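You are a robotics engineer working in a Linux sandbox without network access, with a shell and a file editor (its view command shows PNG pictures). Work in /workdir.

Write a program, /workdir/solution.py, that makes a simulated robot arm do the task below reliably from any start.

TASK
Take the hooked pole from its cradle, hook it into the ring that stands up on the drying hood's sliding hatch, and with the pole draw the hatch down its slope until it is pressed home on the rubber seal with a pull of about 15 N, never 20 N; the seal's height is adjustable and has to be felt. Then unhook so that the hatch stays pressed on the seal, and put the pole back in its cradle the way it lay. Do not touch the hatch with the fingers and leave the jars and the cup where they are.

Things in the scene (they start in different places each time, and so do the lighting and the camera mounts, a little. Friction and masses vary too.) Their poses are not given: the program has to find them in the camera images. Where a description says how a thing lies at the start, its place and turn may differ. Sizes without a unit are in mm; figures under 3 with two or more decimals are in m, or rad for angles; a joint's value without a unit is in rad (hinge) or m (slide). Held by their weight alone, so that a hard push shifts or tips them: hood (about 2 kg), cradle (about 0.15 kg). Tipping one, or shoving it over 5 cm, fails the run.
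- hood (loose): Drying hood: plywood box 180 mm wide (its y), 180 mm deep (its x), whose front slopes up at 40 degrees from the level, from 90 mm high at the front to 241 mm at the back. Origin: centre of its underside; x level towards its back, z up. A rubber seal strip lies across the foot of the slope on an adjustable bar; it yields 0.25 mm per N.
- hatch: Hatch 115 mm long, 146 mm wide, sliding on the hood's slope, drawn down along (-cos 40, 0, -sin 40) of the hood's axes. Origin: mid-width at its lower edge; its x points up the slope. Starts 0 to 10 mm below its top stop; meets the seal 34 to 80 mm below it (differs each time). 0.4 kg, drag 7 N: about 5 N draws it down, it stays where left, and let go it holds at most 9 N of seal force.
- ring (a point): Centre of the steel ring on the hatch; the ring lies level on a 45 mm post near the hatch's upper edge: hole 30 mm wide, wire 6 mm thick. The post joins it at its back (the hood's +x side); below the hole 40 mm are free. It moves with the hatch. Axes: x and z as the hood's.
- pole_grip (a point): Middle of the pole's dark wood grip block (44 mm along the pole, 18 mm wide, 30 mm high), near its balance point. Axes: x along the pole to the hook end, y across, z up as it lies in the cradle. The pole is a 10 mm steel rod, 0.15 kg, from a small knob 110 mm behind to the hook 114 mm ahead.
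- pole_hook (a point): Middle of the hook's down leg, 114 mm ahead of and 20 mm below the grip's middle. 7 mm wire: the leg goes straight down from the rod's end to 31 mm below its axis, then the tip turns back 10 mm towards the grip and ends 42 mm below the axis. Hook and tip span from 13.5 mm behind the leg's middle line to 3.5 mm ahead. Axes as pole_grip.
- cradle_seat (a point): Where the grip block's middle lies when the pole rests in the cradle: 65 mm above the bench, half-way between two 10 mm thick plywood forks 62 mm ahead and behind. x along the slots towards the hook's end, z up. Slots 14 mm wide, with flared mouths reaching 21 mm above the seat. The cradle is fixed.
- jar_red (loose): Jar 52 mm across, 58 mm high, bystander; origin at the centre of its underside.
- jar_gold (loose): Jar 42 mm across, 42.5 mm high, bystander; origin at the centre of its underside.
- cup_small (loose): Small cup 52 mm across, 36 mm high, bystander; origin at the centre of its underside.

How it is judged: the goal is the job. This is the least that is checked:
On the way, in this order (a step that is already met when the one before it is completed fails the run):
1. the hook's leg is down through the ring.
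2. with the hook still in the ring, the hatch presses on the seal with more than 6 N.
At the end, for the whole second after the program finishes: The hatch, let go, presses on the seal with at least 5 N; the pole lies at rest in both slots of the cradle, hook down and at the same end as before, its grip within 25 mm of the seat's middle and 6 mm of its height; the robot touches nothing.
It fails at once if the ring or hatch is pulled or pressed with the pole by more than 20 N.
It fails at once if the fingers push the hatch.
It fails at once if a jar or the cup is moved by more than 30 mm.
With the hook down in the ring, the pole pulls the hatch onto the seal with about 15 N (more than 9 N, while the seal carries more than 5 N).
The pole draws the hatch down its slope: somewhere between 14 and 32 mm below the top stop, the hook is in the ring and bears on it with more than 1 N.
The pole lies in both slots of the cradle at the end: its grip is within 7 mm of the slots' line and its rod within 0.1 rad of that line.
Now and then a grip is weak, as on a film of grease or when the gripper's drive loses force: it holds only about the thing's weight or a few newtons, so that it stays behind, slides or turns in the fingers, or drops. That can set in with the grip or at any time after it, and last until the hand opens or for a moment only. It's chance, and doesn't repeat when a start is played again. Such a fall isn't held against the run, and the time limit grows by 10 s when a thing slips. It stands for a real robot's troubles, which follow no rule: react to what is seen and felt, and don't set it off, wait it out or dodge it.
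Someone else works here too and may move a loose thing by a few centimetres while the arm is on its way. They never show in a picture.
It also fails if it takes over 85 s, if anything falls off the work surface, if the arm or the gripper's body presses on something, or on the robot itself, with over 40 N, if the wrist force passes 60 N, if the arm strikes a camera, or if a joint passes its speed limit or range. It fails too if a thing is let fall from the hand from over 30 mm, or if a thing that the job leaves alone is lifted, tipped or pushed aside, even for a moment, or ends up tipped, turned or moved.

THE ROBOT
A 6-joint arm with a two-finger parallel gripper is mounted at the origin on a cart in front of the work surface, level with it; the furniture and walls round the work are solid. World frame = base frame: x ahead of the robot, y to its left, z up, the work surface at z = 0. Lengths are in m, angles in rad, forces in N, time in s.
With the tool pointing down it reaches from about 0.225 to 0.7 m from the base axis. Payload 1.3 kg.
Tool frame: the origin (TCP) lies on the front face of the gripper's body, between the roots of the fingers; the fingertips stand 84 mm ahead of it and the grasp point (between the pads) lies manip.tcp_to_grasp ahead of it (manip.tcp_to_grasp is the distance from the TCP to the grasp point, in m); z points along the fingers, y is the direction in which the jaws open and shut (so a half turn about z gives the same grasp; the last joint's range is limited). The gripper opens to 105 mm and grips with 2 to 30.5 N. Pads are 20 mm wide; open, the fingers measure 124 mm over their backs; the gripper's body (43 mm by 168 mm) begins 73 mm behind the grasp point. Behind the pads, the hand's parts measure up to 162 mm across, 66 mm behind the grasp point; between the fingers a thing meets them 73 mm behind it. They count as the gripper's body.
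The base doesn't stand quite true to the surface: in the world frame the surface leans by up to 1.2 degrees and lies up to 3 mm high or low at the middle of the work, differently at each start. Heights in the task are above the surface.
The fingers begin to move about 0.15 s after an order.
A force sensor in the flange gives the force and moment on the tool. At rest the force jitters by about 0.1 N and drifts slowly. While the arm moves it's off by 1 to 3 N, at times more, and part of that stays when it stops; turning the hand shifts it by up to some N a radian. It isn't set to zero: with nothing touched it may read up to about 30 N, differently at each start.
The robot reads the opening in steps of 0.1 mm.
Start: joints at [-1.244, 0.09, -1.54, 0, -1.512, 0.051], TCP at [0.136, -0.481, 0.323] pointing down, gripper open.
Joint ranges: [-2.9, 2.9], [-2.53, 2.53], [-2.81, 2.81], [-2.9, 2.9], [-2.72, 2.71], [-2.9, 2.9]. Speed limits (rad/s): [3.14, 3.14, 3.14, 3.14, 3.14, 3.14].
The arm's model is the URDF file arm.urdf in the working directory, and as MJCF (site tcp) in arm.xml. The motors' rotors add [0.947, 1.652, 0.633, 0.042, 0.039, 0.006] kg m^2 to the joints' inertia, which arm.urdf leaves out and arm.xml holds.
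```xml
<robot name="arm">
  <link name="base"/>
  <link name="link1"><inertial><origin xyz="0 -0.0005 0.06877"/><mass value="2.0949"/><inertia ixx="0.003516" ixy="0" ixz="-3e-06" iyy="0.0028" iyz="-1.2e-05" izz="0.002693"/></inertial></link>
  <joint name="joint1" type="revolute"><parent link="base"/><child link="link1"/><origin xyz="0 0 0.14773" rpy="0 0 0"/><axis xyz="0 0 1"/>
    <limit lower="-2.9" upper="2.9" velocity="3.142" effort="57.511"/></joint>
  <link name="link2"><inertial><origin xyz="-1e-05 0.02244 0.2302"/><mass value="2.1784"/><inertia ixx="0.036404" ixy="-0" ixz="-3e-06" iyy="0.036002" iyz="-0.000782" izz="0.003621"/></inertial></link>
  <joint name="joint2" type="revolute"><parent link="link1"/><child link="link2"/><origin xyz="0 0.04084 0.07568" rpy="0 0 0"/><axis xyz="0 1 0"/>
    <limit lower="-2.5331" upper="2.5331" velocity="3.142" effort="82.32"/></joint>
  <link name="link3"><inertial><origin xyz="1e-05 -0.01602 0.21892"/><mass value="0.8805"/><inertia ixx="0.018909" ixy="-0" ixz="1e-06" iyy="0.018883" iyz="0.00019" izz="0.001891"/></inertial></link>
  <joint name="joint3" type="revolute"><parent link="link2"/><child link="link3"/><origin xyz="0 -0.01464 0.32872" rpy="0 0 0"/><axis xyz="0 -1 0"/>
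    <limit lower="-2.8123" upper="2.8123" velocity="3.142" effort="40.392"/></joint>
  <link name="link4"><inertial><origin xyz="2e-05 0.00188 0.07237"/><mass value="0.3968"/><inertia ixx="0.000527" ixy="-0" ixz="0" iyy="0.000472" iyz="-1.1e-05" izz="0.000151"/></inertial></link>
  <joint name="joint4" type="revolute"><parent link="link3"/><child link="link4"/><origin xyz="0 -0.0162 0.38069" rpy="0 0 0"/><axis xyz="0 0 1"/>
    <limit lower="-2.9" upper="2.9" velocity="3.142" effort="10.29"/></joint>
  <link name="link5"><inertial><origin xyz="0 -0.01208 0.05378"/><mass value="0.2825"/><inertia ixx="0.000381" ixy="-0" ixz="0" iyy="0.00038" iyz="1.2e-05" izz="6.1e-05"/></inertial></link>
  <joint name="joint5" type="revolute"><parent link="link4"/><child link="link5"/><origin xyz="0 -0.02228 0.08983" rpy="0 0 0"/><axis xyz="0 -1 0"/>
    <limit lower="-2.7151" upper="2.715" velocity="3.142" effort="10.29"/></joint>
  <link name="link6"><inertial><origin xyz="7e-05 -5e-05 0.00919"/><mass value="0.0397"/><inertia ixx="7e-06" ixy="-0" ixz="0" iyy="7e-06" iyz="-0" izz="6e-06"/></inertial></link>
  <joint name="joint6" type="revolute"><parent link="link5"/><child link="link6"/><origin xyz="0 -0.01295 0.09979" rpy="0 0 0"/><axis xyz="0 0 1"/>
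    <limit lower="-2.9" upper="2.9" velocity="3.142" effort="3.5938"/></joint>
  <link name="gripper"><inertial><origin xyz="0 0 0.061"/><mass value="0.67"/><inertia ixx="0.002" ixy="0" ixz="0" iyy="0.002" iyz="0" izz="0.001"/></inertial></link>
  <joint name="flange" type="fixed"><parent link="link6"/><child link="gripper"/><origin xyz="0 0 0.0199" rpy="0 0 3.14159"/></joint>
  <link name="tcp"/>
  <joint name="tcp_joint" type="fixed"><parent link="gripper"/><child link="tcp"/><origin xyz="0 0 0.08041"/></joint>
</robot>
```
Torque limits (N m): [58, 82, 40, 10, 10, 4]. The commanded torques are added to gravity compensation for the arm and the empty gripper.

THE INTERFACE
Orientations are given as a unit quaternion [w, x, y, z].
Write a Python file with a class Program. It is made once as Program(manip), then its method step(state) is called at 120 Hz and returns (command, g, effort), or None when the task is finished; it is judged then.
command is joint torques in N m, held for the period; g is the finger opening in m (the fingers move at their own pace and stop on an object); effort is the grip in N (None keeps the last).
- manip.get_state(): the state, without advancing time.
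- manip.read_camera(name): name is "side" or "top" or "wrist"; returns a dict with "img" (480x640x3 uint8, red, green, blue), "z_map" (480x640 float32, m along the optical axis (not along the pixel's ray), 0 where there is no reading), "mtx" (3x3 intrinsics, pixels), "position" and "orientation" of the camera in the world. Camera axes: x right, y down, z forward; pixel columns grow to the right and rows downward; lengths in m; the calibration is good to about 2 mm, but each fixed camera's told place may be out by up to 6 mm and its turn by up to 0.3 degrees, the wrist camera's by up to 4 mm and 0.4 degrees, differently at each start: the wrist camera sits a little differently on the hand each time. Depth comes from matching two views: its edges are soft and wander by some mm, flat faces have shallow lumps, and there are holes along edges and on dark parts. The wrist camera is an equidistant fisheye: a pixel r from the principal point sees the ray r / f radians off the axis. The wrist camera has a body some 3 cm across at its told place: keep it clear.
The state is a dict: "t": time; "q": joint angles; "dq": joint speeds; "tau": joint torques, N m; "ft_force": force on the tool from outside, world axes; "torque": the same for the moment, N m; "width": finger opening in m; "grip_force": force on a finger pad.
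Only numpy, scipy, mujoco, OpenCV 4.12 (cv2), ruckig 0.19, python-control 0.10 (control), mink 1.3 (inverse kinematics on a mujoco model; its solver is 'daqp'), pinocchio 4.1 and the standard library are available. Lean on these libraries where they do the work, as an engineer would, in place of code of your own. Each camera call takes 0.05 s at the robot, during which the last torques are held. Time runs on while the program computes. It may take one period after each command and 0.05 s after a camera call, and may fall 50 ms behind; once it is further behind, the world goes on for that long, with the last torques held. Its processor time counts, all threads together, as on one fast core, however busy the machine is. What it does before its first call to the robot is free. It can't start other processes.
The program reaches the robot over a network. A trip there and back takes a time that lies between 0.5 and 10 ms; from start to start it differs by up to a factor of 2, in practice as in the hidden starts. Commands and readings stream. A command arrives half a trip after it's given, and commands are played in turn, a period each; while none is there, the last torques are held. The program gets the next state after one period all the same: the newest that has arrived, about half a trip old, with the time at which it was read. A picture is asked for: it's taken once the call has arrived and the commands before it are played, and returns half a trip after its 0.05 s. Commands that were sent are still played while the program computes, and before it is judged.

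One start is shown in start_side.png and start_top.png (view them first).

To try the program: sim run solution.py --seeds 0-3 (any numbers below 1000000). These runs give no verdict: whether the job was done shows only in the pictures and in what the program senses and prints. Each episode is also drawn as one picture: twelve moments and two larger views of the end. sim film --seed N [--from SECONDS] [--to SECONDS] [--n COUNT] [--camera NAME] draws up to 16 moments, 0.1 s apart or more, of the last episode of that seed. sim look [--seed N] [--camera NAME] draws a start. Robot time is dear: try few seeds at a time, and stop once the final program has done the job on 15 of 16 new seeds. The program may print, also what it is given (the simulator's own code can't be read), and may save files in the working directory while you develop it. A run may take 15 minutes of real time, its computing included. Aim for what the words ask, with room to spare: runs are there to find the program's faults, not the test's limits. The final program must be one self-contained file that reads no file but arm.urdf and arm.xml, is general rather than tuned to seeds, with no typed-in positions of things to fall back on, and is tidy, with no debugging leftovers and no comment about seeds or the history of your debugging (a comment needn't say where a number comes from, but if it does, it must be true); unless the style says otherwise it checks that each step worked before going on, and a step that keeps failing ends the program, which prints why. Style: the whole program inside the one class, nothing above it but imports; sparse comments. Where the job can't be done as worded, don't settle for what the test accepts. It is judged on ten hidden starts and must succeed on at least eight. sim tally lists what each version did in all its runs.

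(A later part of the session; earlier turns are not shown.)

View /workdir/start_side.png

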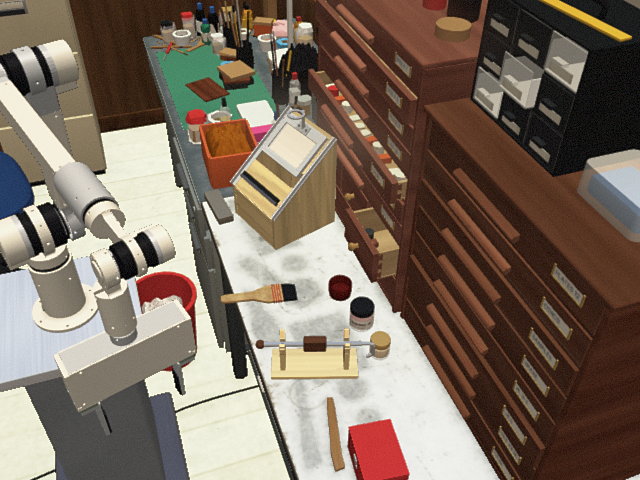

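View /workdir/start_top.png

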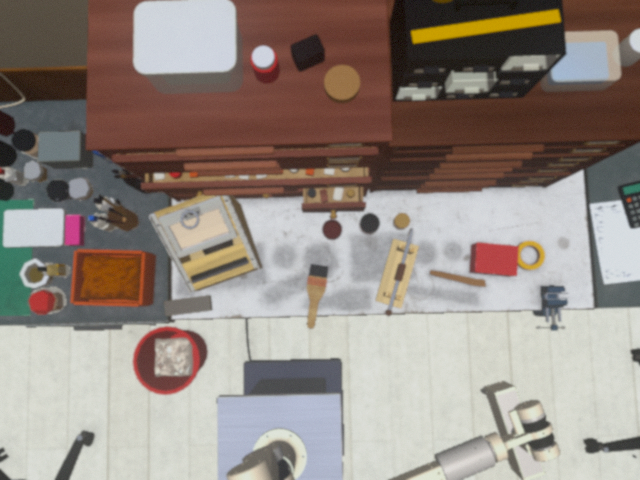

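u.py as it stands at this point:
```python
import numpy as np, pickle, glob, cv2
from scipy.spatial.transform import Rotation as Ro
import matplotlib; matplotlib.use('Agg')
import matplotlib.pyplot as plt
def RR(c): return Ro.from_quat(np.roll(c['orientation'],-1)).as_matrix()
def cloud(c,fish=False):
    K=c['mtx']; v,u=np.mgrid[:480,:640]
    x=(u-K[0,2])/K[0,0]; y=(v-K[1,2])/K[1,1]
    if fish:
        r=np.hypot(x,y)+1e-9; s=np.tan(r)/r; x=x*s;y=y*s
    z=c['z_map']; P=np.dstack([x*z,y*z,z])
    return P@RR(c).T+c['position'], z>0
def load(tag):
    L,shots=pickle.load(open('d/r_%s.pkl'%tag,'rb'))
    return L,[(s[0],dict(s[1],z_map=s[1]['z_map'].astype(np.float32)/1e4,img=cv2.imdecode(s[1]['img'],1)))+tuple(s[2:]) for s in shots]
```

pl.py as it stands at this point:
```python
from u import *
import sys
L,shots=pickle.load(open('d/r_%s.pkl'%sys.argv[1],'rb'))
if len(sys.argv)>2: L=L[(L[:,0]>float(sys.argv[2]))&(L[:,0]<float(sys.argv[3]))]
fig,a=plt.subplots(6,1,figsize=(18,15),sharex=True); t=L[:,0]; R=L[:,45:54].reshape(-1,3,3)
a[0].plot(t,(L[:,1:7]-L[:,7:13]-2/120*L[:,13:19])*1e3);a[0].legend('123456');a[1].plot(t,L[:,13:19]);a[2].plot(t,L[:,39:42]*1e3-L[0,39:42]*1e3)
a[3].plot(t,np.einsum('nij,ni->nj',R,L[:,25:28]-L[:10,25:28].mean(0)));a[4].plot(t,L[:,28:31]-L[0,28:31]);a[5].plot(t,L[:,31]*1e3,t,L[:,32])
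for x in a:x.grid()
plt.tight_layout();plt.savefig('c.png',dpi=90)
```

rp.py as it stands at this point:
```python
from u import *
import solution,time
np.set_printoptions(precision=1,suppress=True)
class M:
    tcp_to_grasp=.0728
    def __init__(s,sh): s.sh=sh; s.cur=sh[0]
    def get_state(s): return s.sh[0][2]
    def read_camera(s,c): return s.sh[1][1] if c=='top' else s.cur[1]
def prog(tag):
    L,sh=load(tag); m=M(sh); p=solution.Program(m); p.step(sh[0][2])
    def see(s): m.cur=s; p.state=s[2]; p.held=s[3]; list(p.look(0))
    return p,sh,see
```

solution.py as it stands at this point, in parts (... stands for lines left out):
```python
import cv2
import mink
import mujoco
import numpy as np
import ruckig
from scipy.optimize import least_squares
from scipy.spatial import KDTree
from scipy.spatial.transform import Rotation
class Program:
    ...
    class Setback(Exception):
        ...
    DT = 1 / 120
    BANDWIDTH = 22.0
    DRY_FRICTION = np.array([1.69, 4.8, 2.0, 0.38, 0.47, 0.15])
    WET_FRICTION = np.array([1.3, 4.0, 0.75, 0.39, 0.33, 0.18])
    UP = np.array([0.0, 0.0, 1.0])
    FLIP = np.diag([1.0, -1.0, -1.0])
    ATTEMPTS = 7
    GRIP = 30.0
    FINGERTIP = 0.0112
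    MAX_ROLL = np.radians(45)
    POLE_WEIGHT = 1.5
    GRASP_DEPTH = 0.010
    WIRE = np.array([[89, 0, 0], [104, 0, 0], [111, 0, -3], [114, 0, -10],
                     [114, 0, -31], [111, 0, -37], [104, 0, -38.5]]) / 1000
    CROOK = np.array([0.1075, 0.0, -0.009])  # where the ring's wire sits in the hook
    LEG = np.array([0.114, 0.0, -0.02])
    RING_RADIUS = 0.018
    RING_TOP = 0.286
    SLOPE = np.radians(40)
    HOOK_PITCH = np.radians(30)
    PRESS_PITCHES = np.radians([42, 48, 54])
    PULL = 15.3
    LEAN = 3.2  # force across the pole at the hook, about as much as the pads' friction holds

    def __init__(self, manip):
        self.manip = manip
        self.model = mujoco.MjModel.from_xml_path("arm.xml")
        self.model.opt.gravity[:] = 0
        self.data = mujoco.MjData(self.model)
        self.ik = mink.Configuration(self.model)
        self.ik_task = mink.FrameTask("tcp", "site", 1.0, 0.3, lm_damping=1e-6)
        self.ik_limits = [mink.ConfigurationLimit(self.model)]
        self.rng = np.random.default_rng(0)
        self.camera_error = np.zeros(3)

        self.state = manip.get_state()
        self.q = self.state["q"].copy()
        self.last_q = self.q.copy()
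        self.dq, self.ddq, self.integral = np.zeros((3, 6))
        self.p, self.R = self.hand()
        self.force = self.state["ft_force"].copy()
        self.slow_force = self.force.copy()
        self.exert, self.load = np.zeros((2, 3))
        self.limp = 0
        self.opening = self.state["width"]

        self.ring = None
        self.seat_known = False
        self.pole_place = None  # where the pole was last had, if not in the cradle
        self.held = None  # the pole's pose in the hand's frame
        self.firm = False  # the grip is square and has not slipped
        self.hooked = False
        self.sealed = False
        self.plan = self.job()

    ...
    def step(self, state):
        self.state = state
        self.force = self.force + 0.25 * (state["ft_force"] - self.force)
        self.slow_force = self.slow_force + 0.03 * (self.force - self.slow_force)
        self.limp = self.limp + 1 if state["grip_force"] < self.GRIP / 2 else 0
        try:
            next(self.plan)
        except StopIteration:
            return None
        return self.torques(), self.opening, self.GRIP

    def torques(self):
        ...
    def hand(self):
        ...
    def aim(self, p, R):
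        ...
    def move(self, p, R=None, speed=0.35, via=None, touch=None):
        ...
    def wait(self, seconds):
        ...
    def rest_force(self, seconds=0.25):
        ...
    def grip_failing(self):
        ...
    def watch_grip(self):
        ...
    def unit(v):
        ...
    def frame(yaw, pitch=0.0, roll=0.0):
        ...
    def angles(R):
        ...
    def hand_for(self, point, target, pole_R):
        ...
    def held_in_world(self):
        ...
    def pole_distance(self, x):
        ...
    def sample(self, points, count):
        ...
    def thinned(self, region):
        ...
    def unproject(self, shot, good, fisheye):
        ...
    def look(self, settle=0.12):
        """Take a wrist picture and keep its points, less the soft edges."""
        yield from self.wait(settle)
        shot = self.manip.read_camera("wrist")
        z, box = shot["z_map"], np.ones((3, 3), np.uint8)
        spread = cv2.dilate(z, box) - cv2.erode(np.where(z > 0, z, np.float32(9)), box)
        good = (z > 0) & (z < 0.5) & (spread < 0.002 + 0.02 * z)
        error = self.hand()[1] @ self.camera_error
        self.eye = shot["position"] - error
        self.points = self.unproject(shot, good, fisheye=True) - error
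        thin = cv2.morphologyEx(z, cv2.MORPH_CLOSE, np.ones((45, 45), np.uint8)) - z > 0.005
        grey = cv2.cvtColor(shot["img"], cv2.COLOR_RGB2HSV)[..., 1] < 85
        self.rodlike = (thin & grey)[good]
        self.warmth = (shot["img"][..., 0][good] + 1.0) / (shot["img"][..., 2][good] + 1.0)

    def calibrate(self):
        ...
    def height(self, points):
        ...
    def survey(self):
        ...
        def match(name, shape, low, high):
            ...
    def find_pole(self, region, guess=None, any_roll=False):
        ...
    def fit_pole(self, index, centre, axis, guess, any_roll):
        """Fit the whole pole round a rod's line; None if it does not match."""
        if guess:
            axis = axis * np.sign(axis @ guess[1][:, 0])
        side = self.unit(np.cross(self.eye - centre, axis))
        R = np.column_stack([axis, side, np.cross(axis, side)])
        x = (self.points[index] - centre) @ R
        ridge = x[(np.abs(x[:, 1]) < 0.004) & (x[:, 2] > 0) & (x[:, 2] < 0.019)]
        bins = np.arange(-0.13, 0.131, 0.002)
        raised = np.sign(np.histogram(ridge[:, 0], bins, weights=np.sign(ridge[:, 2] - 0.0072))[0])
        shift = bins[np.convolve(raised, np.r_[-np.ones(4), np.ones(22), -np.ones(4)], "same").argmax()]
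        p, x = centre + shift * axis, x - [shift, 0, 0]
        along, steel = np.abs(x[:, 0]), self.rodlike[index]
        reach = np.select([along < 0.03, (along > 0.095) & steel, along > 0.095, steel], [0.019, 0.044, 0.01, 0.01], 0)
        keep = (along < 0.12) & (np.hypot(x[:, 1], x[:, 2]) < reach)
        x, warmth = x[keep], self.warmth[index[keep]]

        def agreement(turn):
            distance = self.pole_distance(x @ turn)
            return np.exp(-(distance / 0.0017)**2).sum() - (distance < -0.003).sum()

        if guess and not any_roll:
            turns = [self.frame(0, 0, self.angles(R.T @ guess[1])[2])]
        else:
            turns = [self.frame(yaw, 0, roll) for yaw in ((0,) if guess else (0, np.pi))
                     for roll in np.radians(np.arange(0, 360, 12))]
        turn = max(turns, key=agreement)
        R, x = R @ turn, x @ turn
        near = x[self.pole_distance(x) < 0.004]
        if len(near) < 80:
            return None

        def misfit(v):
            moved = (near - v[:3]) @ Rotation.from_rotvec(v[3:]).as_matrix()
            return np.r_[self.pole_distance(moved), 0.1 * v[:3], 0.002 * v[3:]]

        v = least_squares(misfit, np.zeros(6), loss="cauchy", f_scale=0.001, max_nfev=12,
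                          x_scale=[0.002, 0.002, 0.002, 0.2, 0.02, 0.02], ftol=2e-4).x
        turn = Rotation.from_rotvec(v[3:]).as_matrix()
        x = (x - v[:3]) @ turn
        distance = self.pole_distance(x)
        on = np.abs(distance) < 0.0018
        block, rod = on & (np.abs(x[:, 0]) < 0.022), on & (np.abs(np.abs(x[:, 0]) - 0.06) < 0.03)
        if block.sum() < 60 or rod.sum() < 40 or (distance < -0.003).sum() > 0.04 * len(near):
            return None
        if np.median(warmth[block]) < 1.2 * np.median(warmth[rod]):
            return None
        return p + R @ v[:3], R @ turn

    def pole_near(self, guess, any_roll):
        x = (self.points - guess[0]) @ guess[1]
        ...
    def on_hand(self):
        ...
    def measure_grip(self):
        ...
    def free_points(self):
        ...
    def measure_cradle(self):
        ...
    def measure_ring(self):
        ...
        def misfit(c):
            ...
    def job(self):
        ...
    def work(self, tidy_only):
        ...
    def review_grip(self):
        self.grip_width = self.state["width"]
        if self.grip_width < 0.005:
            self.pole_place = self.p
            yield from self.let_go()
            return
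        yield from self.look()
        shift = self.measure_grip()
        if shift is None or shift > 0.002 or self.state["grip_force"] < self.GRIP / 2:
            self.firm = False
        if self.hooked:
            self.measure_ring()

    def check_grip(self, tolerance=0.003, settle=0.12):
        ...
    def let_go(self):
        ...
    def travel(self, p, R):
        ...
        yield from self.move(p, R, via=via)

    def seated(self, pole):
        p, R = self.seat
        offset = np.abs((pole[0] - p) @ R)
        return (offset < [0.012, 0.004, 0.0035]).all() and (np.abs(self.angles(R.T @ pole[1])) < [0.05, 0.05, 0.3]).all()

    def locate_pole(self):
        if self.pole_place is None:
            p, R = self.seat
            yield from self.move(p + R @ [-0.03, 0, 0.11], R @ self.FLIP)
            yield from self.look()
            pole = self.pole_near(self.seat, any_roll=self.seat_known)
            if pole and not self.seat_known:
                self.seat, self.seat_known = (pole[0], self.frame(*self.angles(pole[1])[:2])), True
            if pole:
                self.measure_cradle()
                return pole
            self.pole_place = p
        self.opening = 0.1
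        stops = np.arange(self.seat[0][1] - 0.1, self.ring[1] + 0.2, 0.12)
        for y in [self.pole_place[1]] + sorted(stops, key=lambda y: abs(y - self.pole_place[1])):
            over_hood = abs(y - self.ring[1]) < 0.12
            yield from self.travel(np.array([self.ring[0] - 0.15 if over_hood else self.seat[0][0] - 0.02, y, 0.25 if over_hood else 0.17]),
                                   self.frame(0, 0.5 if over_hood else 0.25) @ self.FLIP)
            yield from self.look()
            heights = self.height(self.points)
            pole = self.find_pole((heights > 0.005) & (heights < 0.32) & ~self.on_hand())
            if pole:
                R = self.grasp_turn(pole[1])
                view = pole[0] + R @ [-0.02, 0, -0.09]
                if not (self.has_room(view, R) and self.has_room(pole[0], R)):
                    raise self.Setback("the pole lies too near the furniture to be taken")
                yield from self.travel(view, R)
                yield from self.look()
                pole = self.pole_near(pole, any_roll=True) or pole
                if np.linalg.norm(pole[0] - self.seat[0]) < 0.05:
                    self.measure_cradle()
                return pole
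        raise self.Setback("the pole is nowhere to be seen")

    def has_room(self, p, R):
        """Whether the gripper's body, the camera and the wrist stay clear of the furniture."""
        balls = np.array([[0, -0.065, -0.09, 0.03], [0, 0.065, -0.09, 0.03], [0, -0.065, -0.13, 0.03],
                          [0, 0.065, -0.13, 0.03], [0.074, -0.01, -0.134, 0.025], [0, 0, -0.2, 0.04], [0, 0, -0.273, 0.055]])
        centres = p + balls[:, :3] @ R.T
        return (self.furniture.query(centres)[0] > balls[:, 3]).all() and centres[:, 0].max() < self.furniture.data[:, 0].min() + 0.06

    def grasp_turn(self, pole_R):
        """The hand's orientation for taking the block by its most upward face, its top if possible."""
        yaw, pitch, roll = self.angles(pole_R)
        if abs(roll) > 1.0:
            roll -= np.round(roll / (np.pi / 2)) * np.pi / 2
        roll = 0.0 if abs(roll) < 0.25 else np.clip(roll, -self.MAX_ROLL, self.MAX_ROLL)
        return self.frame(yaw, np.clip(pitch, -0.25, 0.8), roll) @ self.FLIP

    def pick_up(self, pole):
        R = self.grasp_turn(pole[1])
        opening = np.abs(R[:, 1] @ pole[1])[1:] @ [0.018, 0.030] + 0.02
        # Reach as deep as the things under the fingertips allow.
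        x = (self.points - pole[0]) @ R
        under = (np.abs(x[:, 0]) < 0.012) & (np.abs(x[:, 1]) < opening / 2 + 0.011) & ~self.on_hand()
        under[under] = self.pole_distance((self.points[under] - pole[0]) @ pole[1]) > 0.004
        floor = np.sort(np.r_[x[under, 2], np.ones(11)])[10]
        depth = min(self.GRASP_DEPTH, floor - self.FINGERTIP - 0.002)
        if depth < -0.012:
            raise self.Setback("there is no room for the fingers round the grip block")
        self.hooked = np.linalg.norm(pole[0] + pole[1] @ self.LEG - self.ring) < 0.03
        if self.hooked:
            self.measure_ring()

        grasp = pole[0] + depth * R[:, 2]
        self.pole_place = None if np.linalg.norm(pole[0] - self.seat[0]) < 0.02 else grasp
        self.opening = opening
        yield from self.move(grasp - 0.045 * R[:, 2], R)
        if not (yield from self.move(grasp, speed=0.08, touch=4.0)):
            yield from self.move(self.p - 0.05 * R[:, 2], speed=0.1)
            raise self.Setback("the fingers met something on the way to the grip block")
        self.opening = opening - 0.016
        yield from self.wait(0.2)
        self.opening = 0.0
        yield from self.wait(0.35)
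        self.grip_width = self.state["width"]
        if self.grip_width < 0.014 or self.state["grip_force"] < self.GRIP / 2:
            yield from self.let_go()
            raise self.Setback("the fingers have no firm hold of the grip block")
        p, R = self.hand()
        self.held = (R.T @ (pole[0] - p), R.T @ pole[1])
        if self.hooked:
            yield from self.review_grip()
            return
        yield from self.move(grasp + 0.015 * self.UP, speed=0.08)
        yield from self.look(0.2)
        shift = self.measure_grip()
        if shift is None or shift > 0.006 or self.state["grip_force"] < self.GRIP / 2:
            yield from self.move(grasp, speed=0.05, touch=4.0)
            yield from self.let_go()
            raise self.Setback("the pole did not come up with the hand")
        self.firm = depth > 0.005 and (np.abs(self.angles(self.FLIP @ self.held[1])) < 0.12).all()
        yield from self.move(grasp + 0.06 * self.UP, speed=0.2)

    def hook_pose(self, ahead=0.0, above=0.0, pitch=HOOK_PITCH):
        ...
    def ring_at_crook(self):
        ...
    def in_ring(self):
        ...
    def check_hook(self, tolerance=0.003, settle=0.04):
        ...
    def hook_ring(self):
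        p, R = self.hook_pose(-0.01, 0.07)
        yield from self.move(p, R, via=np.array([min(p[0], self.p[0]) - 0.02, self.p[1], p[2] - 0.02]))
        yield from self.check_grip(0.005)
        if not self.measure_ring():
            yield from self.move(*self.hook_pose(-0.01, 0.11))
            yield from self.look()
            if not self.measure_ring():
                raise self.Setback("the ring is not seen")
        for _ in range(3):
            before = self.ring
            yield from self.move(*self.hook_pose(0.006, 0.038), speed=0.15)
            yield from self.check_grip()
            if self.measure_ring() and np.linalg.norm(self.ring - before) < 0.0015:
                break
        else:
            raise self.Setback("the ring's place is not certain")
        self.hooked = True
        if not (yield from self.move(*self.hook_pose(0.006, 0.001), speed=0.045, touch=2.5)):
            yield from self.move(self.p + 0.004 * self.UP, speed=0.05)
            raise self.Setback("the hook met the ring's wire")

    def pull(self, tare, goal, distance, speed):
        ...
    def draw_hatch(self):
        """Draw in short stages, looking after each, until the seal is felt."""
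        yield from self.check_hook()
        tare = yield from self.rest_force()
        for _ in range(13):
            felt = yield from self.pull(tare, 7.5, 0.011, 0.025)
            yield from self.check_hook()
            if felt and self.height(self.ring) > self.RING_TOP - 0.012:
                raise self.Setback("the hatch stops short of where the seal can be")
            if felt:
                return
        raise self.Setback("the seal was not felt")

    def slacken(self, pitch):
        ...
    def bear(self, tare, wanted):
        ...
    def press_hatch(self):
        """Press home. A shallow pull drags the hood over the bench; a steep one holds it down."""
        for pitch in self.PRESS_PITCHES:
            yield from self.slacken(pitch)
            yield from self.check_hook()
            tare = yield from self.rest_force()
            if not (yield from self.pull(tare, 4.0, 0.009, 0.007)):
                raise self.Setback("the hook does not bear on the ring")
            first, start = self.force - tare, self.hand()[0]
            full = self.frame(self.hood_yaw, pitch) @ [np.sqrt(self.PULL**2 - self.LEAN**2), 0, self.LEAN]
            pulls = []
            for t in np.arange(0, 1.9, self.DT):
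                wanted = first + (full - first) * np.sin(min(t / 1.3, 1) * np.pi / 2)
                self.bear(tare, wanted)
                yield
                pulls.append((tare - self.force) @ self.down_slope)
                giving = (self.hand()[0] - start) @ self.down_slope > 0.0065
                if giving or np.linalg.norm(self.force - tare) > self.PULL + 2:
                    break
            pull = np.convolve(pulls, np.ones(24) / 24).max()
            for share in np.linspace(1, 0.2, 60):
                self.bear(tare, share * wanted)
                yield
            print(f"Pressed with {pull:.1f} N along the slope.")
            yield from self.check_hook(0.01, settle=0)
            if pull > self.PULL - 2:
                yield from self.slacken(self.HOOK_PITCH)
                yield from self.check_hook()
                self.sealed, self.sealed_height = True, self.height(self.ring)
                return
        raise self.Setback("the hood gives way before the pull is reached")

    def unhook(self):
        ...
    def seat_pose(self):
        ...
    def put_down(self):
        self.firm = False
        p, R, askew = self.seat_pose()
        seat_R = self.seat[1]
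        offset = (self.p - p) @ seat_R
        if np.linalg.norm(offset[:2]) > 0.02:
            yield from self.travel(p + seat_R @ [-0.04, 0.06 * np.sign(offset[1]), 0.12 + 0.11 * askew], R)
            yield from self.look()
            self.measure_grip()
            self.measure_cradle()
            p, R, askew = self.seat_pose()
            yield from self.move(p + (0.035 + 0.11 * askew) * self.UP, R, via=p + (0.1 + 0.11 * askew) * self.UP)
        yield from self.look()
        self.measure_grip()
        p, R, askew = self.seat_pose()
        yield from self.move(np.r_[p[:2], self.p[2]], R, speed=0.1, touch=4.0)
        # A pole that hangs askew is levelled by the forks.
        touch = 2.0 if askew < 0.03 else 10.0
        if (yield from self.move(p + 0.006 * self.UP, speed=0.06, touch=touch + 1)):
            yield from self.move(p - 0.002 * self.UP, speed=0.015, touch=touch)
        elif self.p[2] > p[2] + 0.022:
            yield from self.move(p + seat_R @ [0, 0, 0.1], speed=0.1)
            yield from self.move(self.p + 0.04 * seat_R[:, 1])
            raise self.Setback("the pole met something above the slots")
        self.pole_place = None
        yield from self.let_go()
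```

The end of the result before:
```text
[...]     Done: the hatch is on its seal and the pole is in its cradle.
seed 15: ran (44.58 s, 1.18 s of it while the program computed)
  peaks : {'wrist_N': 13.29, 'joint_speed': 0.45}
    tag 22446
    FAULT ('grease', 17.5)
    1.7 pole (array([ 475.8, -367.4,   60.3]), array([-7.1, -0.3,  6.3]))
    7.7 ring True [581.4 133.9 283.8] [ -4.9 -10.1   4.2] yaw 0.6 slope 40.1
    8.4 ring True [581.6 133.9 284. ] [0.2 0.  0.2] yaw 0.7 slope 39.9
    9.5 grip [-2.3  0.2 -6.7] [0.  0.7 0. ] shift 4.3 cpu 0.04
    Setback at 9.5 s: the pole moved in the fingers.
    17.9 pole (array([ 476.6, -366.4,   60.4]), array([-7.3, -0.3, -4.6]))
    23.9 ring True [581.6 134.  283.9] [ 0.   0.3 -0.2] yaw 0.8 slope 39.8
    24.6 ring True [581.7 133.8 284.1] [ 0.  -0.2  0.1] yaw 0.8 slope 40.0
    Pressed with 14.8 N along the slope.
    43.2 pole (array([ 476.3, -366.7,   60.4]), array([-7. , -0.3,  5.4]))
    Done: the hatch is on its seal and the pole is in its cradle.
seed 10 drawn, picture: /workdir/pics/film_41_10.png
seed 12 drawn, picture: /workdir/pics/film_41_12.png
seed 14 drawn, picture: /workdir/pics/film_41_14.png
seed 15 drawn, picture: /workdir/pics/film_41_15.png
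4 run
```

```bash
cd /workdir; python3 - <<'E'
from u import *
L,sh=load('43477');ims=[s[1]['img'] for s in sh if 8<s[2]['t']<29][:9]
cv2.imwrite('a.png',np.vstack([np.hstack(ims[i:i+3]) for i in(0,3,6)])[...,::-1])
L,sh=load('34998');print(L[600:1500:30,[0,32]].round(1).tolist())
ims=[s[1]['img'] for s in sh if 13<s[2]['t']<31.5][:9];print([s[2]['t'] for s in sh if 13<s[2]['t']<31.5])
ims+=[ims[0]*0]*9
cv2.imwrite('b.png',np.vstack([np.hstack(ims[i:i+3]) for i in(0,3,6)])[...,::-1])
E
python3 pl.py 34998 13 32
```

View /workdir/a.png

View /workdir/b.png

View /workdir/c.png

```text
[[5.2, 22.5], [5.5, 22.5], [5.8, 22.5], [6.0, 22.5], [6.2, 22.5], [6.5, 22.5], [6.8, 22.5], [7.0, 22.5], [7.2, 22.5], [7.5, 22.5], [7.8, 22.5], [8.1, 22.5], [8.4, 22.5], [8.7, 22.5], [8.9, 22.5], [9.2, 22.5], [9.6, 22.5], [9.8, 22.5], [10.0, 22.5], [10.3, 30.0], [10.6, 30.0], [11.0, 30.0], [11.2, 30.0], [11.5, 30.0], [11.7, 0.0], [12.0, 0.0], [12.3, 0.0], [12.6, 0.0], [12.8, 0.0], [13.1, 0.0]]
[14.1833, 15.8, 18.0, 24.4333, 26.3667, 27.4667, 30.9417]
```

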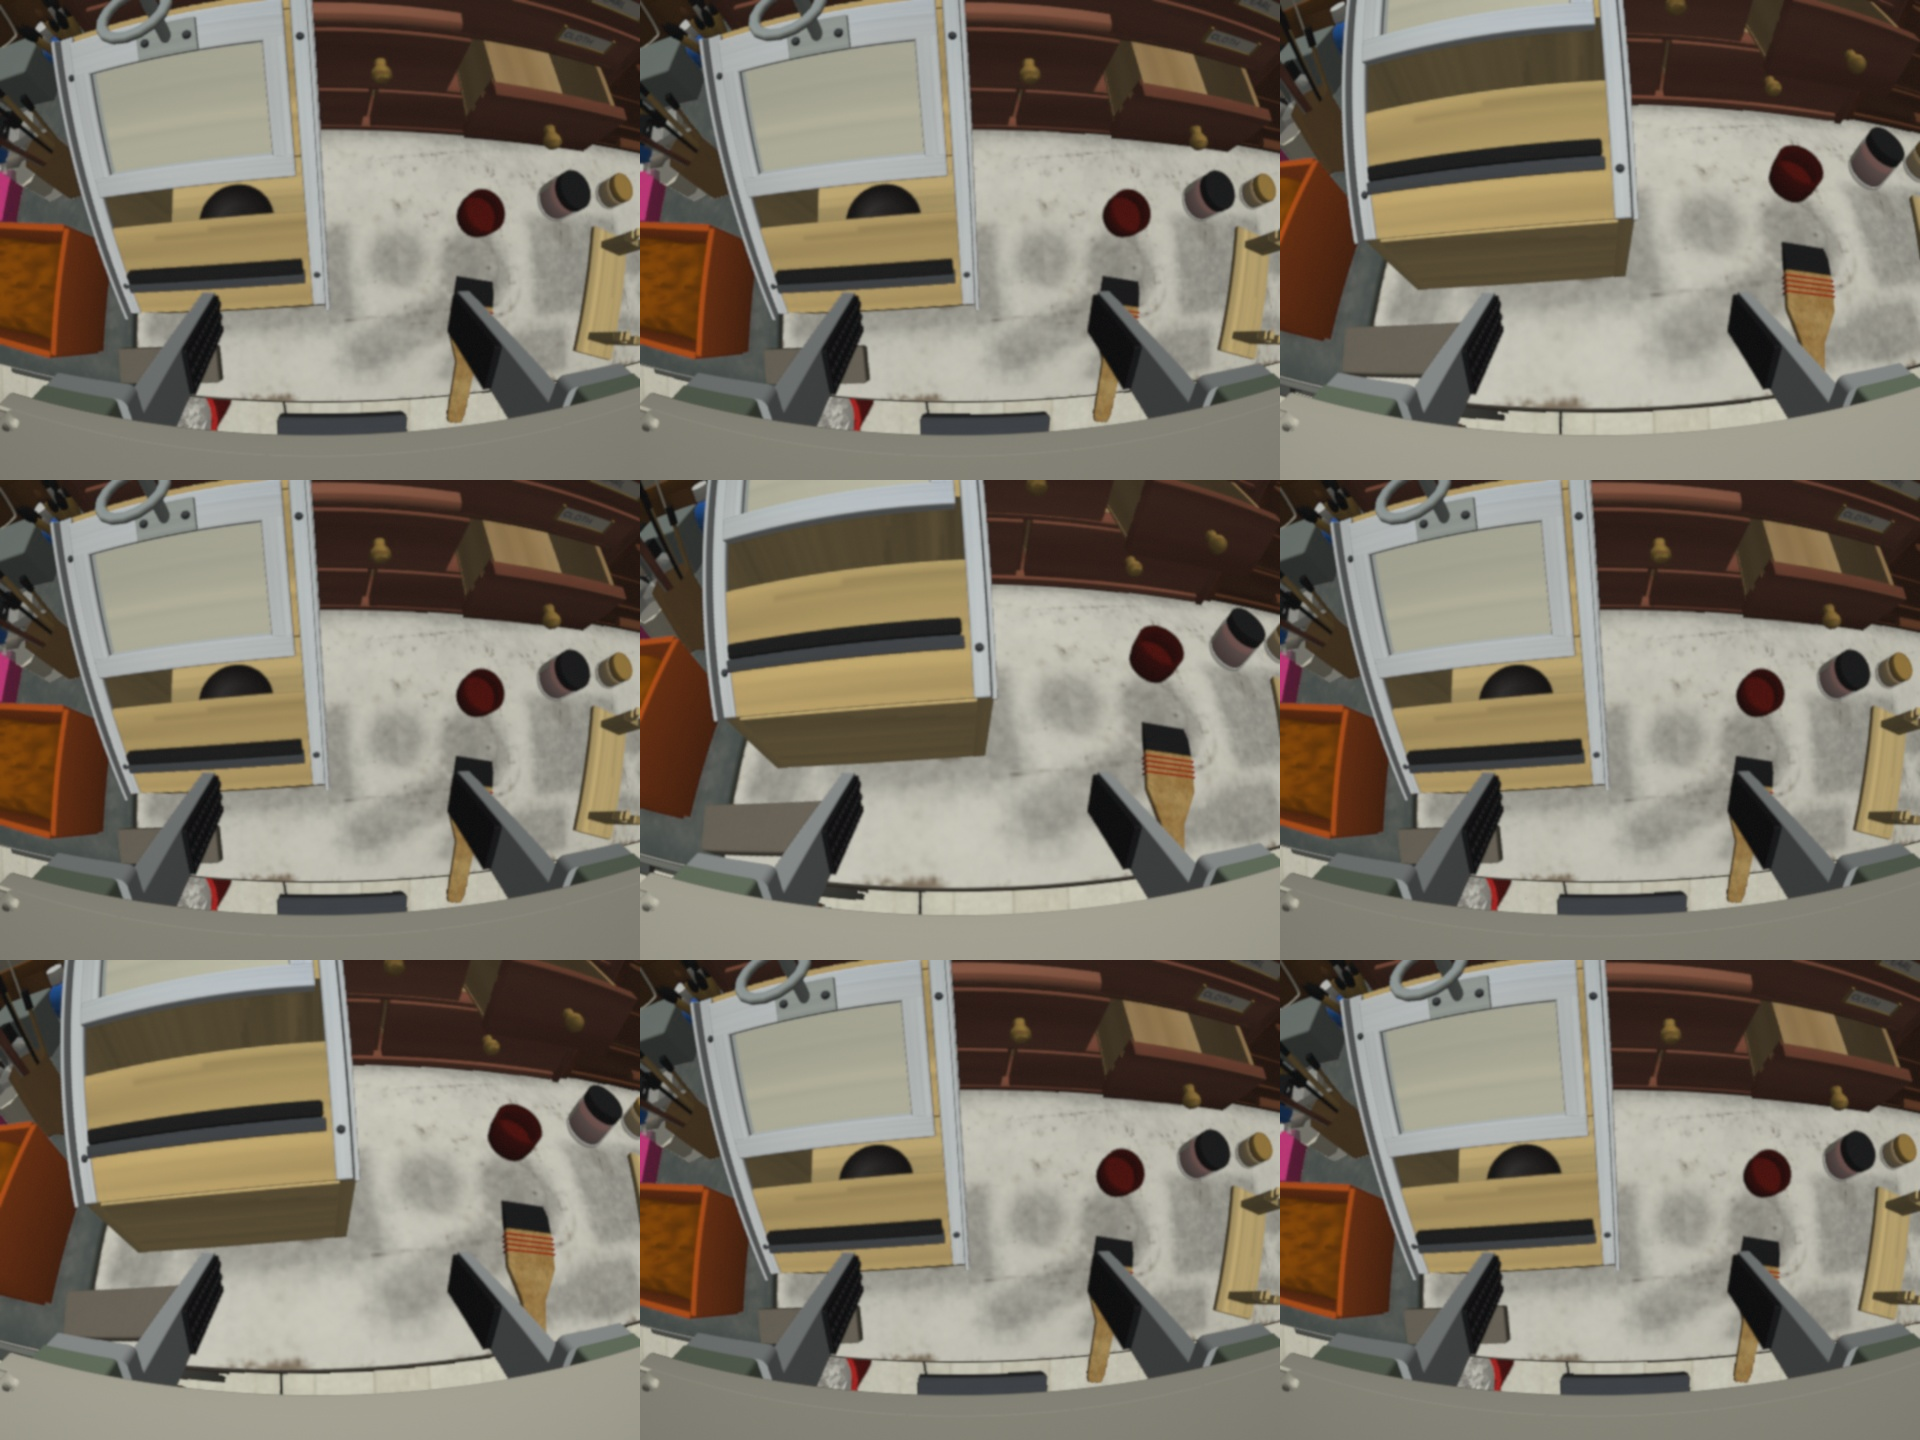

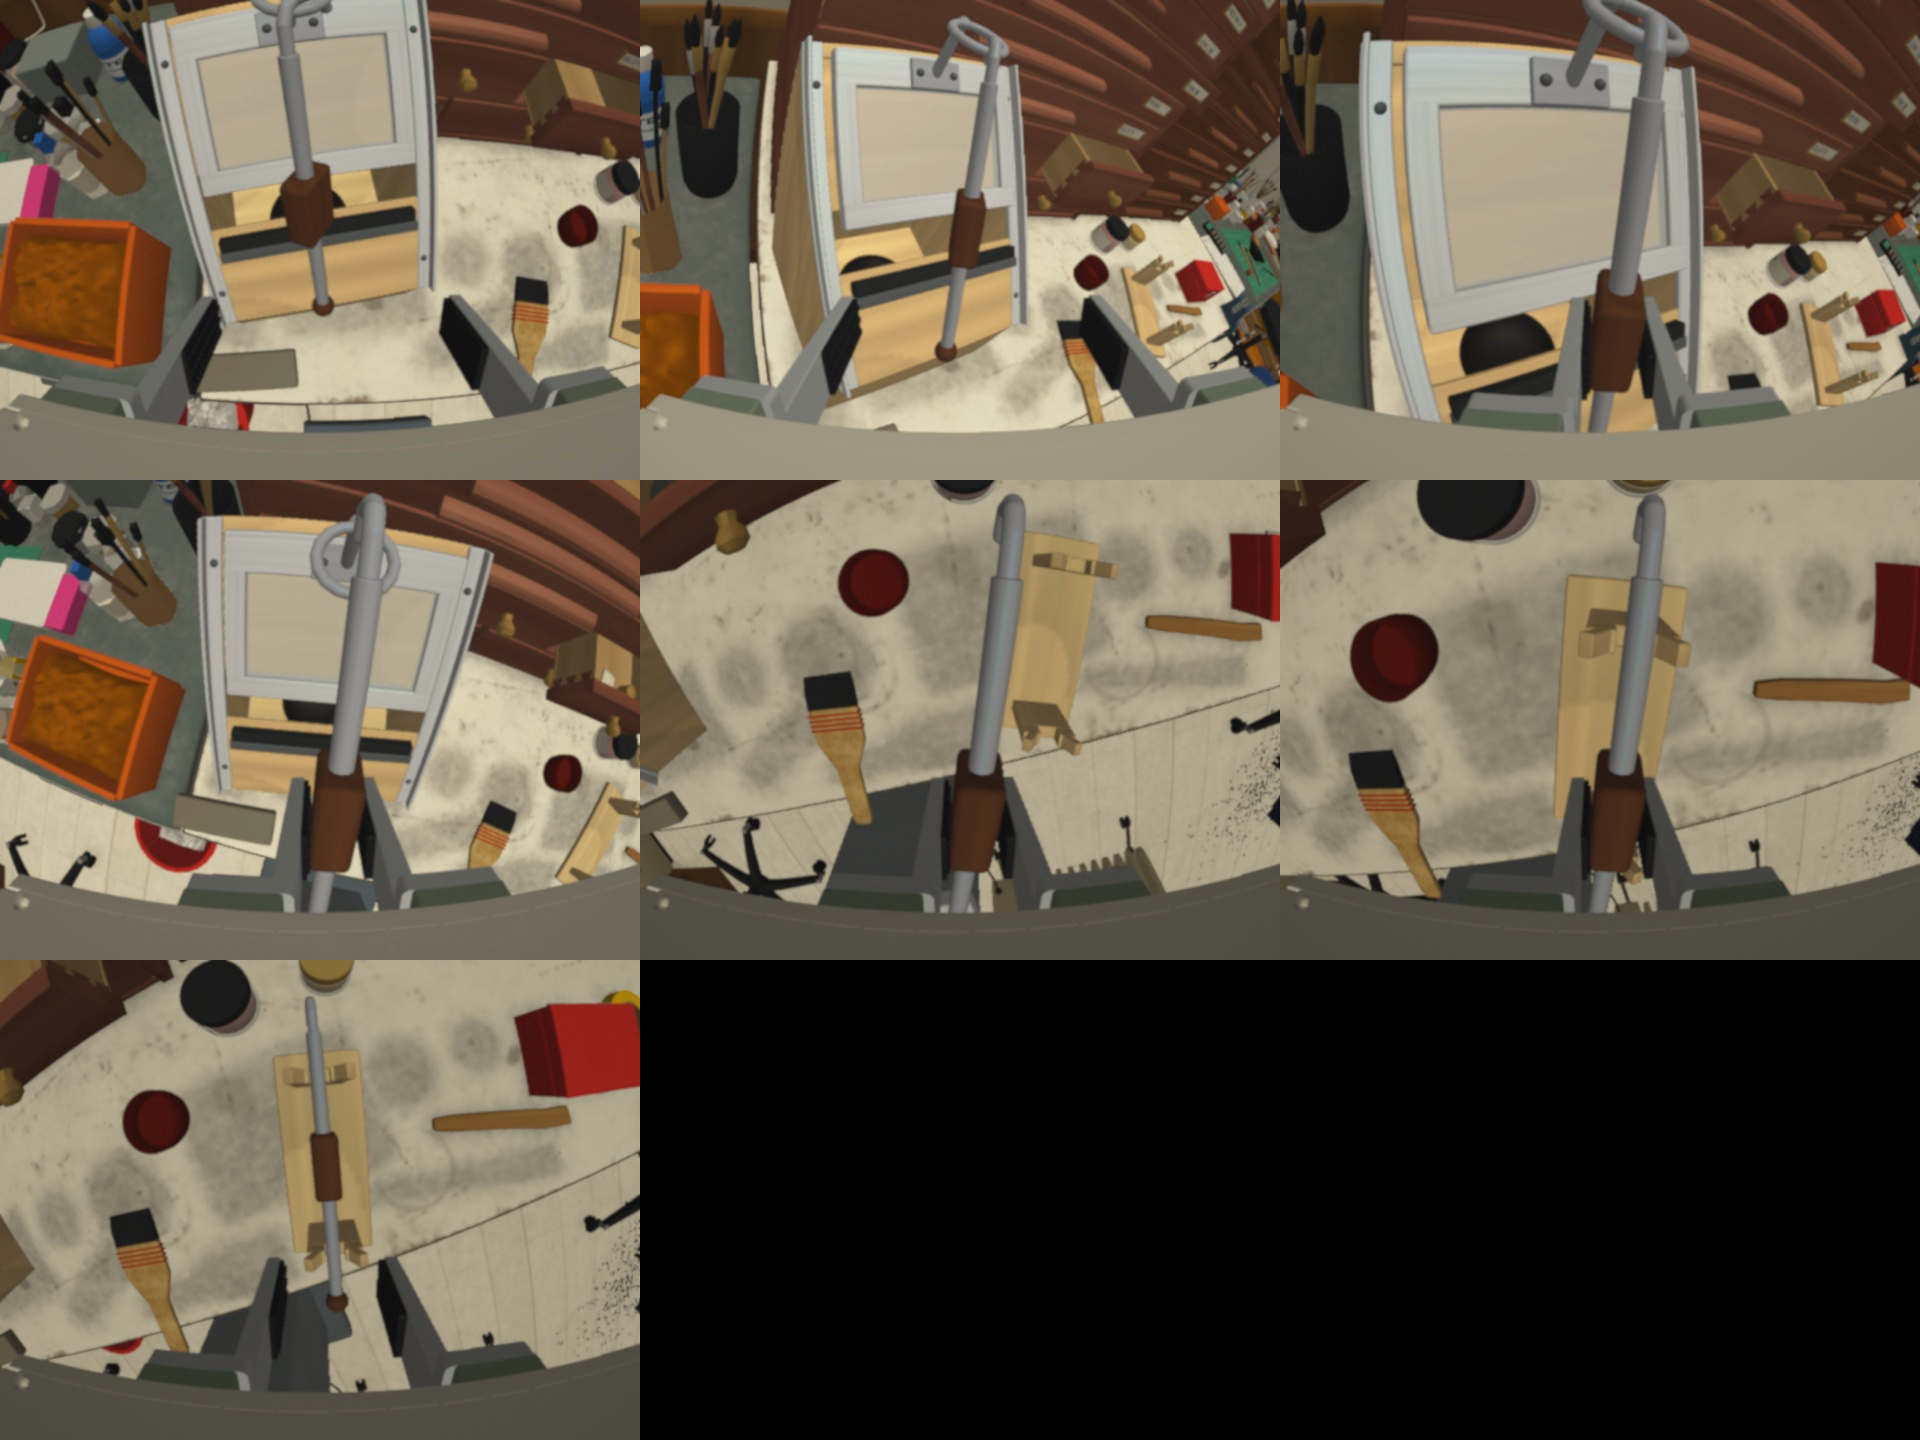

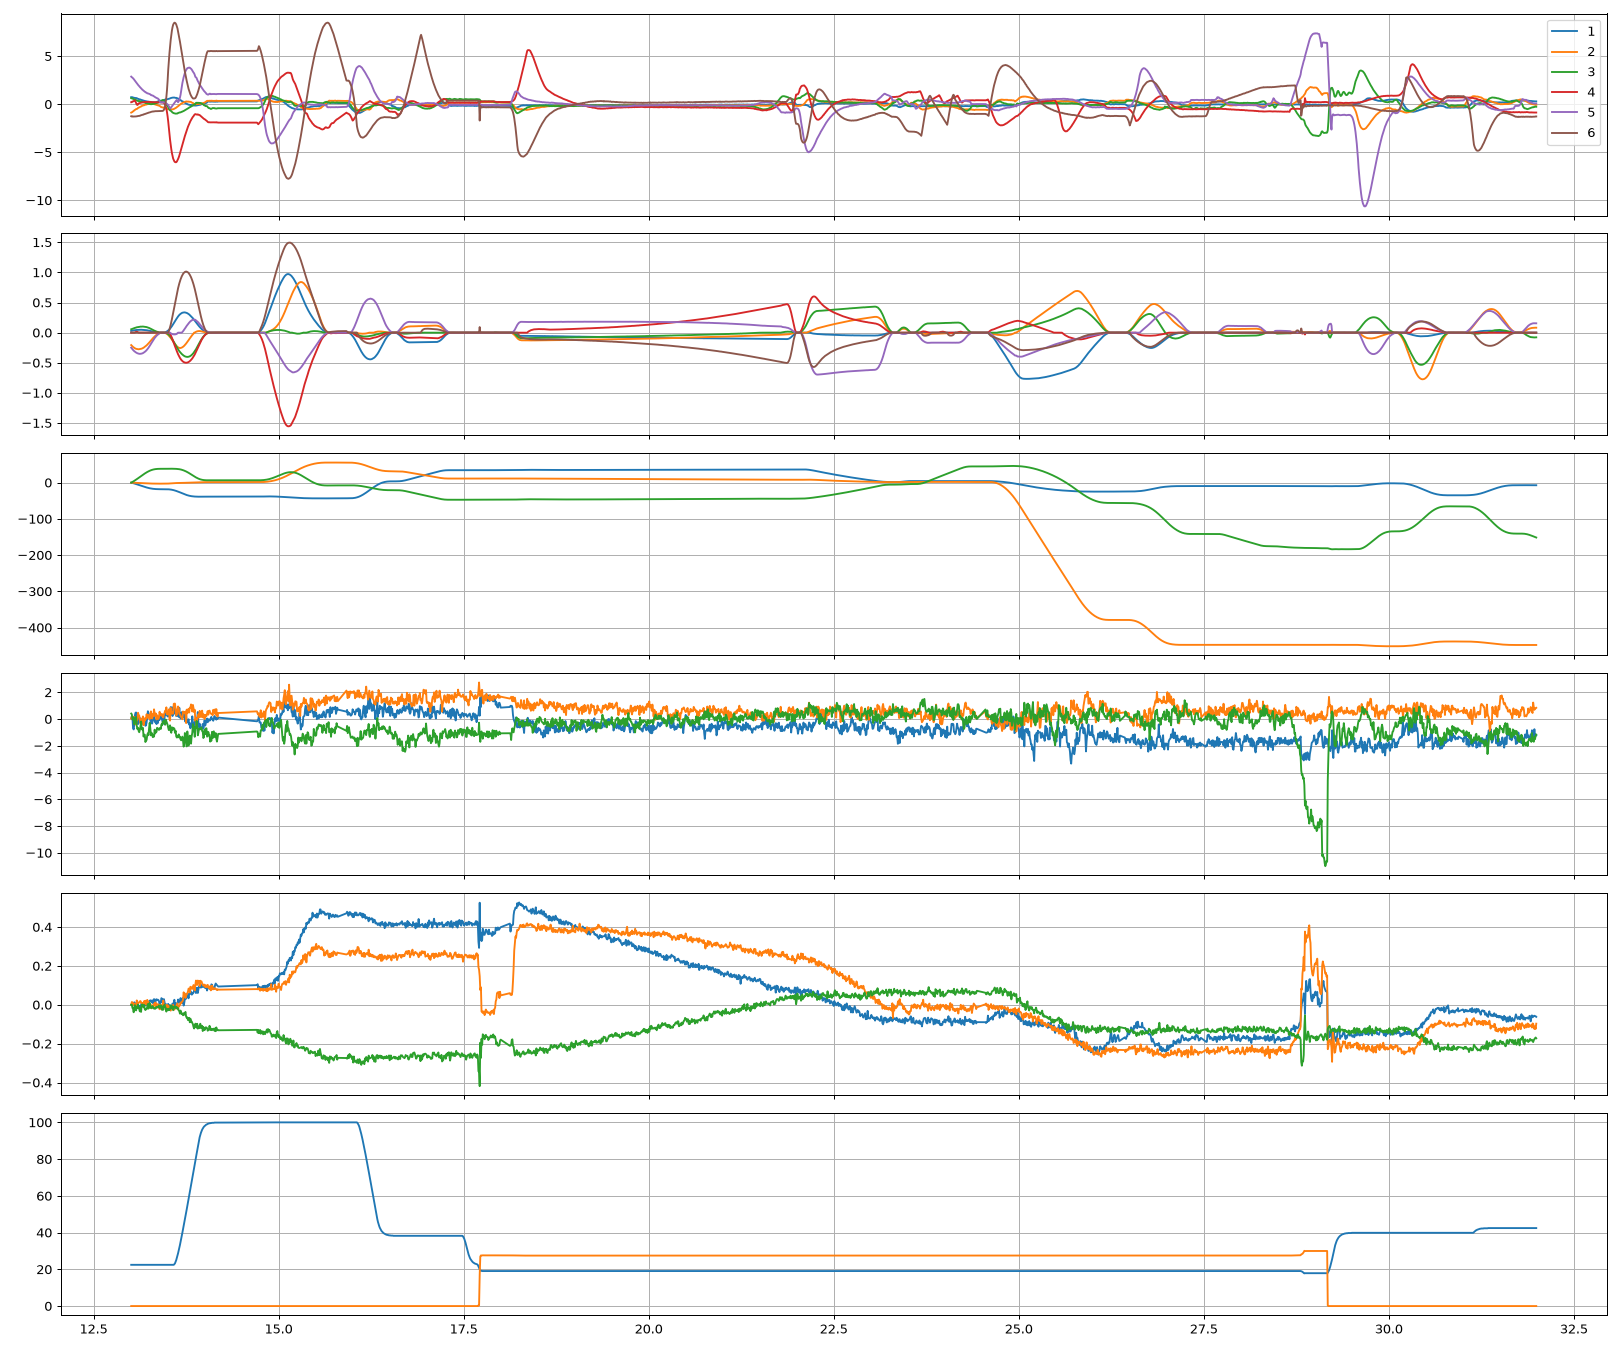

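```bash
cd /workdir; python3 - <<'E'
s=open('solution.py').read()
def rep(a,b,n=1):
    global s
    assert s.count(a)==n,(a,s.count(a))
    s=s.replace(a,b)
rep('''        if np.median(warmth[block]) < 1.2 * np.median(warmth[rod]):
            return None
''','''        if np.median(warmth[block]) < 1.2 * np.median(warmth[rod]):
            return None
        both_ends = min((rod & (x[:, 0] < 0)).sum(), (rod & (x[:, 0] > 0)).sum()) >= 20
        if not guess and not (both_ends and on[np.abs(x[:, 0]) < 0.022].mean() > 0.6):
            return None
''')
rep('''(shot["img"][..., 2][good] + 1.0)''','''(shot["img"][..., 1][good] + 1.0)''')
s=s.replace("warmth","redness")
rep('''state["grip_force"] < self.GRIP / 2 else 0''','''state["grip_force"] < 0.85 * self.GRIP else 0''')
rep('''shift > 0.002 or self.state["grip_force"] < self.GRIP / 2:''','''shift > 0.002:''')
rep('''shift > 0.006 or self.state["grip_force"] < self.GRIP / 2:''','''shift > 0.006:''')
rep("    RING_TOP = 0.286\n","")
rep("self.height(self.ring) > self.RING_TOP - 0.012","self.height(self.ring) > self.open_height - 0.012")
rep('''        self.hooked = True
        if not''','''        self.open_height = max(self.open_height, self.height(self.ring))
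        self.hooked = True
        if not''')
rep('''        self.ring = None
''','''        self.ring = None
        self.open_height = 0.0  # of the ring, before the hatch was drawn
''')
rep('''            for share in np.linspace(1, 0.2, 60):
                self.bear(tare, share * wanted)
''','''            reached = self.force - tare
            for share in np.linspace(1, 0.2, 60):
                self.bear(tare, share * reached)
''')
rep('''            if pull > self.PULL - 2:
''','''            if pull < 7.5:
                raise self.Setback("the hatch is not yet on the seal")
            if pull > self.PULL - 2:
''')
rep("askew < 0.03","askew < 0.1")
a=s.index('    def locate_pole('); b=s.index('    def has_room(')
s=s[:a]+'''    def locate_pole(self):
        pole = None
        if self.pole_place is None:
            p, R = self.seat
            yield from self.move(p + R @ [-0.03, 0, 0.11], R @ self.FLIP)
            yield from self.look()
            pole = self.pole_near(self.seat, any_roll=self.seat_known)
        pole = pole or (yield from self.search_bench())
        if not self.seat_known:
            self.seat, self.seat_known = (pole[0], self.frame(*self.angles(pole[1])[:2])), True
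        if np.linalg.norm(pole[0] - self.seat[0]) < 0.05:
            self.measure_cradle()
        return pole

    def search_bench(self):
        """Look for a dropped pole, first where it was lost, and confirm it from close by."""
        if self.pole_place is None:
            self.pole_place = self.seat[0]
        self.opening = 0.1
        lost = self.pole_place[1]
        ends = sorted([self.seat[0][1], self.ring[1]])
        stops = [y for y in np.arange(ends[0] - 0.1, ends[1] + 0.15, 0.12) if abs(y - lost) > 0.04]
        for y in [lost] + sorted(stops, key=lambda y: abs(y - lost)):
            if abs(y - self.ring[1]) < 0.12:
                yield from self.travel(np.array([self.ring[0] - 0.15, y, 0.25]), self.frame(0, 0.5) @ self.FLIP)
            else:
                yield from self.travel(np.array([self.seat[0][0] - 0.02, y, 0.17]), self.frame(0, 0.25) @ self.FLIP)
            yield from self.look()
            heights = self.height(self.points)
            pole = self.find_pole((heights > 0.005) & (heights < 0.32) & ~self.on_hand())
            if not pole:
                continue
            R = self.grasp_turn(pole[1])
            view = pole[0] + R @ [-0.02, 0, -0.09]
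            if not (self.has_room(view, R) and self.has_room(pole[0], R)):
                raise self.Setback("the pole lies too near the furniture to be taken")
            yield from self.travel(view, R)
            yield from self.look()
            pole = self.pole_near(pole, any_roll=True)
            if pole:
                return pole
        raise self.Setback("the pole is nowhere to be seen")

'''+s[b:]
open('solution.py','w').write(s)
E
cat > t5.py <<'E'
from rp import *
for tag,lo,hi in (('43477',8,60),('34998',14,16),('34998',30,31.5),('52879',8,10),('66122',24,27),('66122',35,36),('66122',45,46),('2481',1,2),('79908',1,2),('22446',1,2),('56929',1,2)):
    p,sh,see=prog(tag);out=[]
    for s in sh:
        if s[0]=='wrist' and lo<s[2]['t']<hi:
            see(s);h=p.height(p.points);t=time.time();r=p.find_pole((h>.005)&(h<.32)&~p.on_hand())
            if r:
                x=(p.points-r[0])@r[1];on=np.abs(p.pole_distance(x))<.002;b=on&(abs(x[:,0])<.022);q=on&(abs(abs(x[:,0])-.06)<.03)
                print(tag,round(s[2]['t'],1),r[0]*1e3,np.degrees(p.angles(r[1])),'red %.2f rodlike %.2f'%(np.median(p.redness[b])/np.median(p.redness[q]),p.rodlike[q].mean()))
            else: out.append(round(s[2]['t'],1))
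    print(tag,'none at',out)
E
OMP_NUM_THREADS=1 python3 t5.py
```

```text
43477 none at [9.2, 10.2, 12.0, 13.5, 15.0, 16.4, 18.0, 19.5, 20.5, 22.4, 25.1, 27.6, 30.9, 34.7, 36.2, 39.7, 40.6, 42.5, 45.3, 46.8, 49.3, 50.3, 52.1, 54.9]
34998 14.2 [503.6 155.  200.9] [ 10.2  58.9 -37.4] red 1.60 rodlike 1.00
34998 15.8 [503.4 155.7 199.8] [ 10.4  58.7 -34.4] red 1.58 rodlike 1.00
34998 none at []
34998 30.9 [ 465.3 -306.    67.8] [-15.7  -0.9   8.8] red 1.60 rodlike 0.98
34998 none at []
52879 8.6 [ 457.4 -204.3   28.6] [12.  9. -7.] red 1.32 rodlike 1.00
52879 9.7 [ 457.5 -204.6   29. ] [11.9  8.9  1.4] red 1.31 rodlike 1.00
52879 none at []
66122 26.1 [ 406.1 -246.1   16.5] [ -59.1    0.7 -175.4] red 1.22 rodlike 0.92
66122 none at [24.5]
66122 35.8 [ 457.1 -313.6   67.6] [ -0.7   0.5 -99.2] red 1.29 rodlike 1.00
66122 none at []
66122 45.5 [ 457.7 -313.7   67.6] [ -0.6   0.5 -12.4] red 1.29 rodlike 1.00
66122 none at []
2481 1.7 [ 471.1 -340.5   67. ] [ 3.5 -0.4  1.3] red 1.64 rodlike 1.00
2481 none at []
79908 1.9 [ 484.6 -256.8   64.7] [-17.    0.5  -0.8] red 1.55 rodlike 0.99
79908 none at []
22446 1.7 [ 475.9 -367.3   60.4] [-7.1 -0.3  7.6] red 1.42 rodlike 1.00
22446 none at []
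56929 1.8 [ 451.6 -270.4   67.2] [3.3 0.9 0.6] red 1.59 rodlike 0.96
56929 none at []
```

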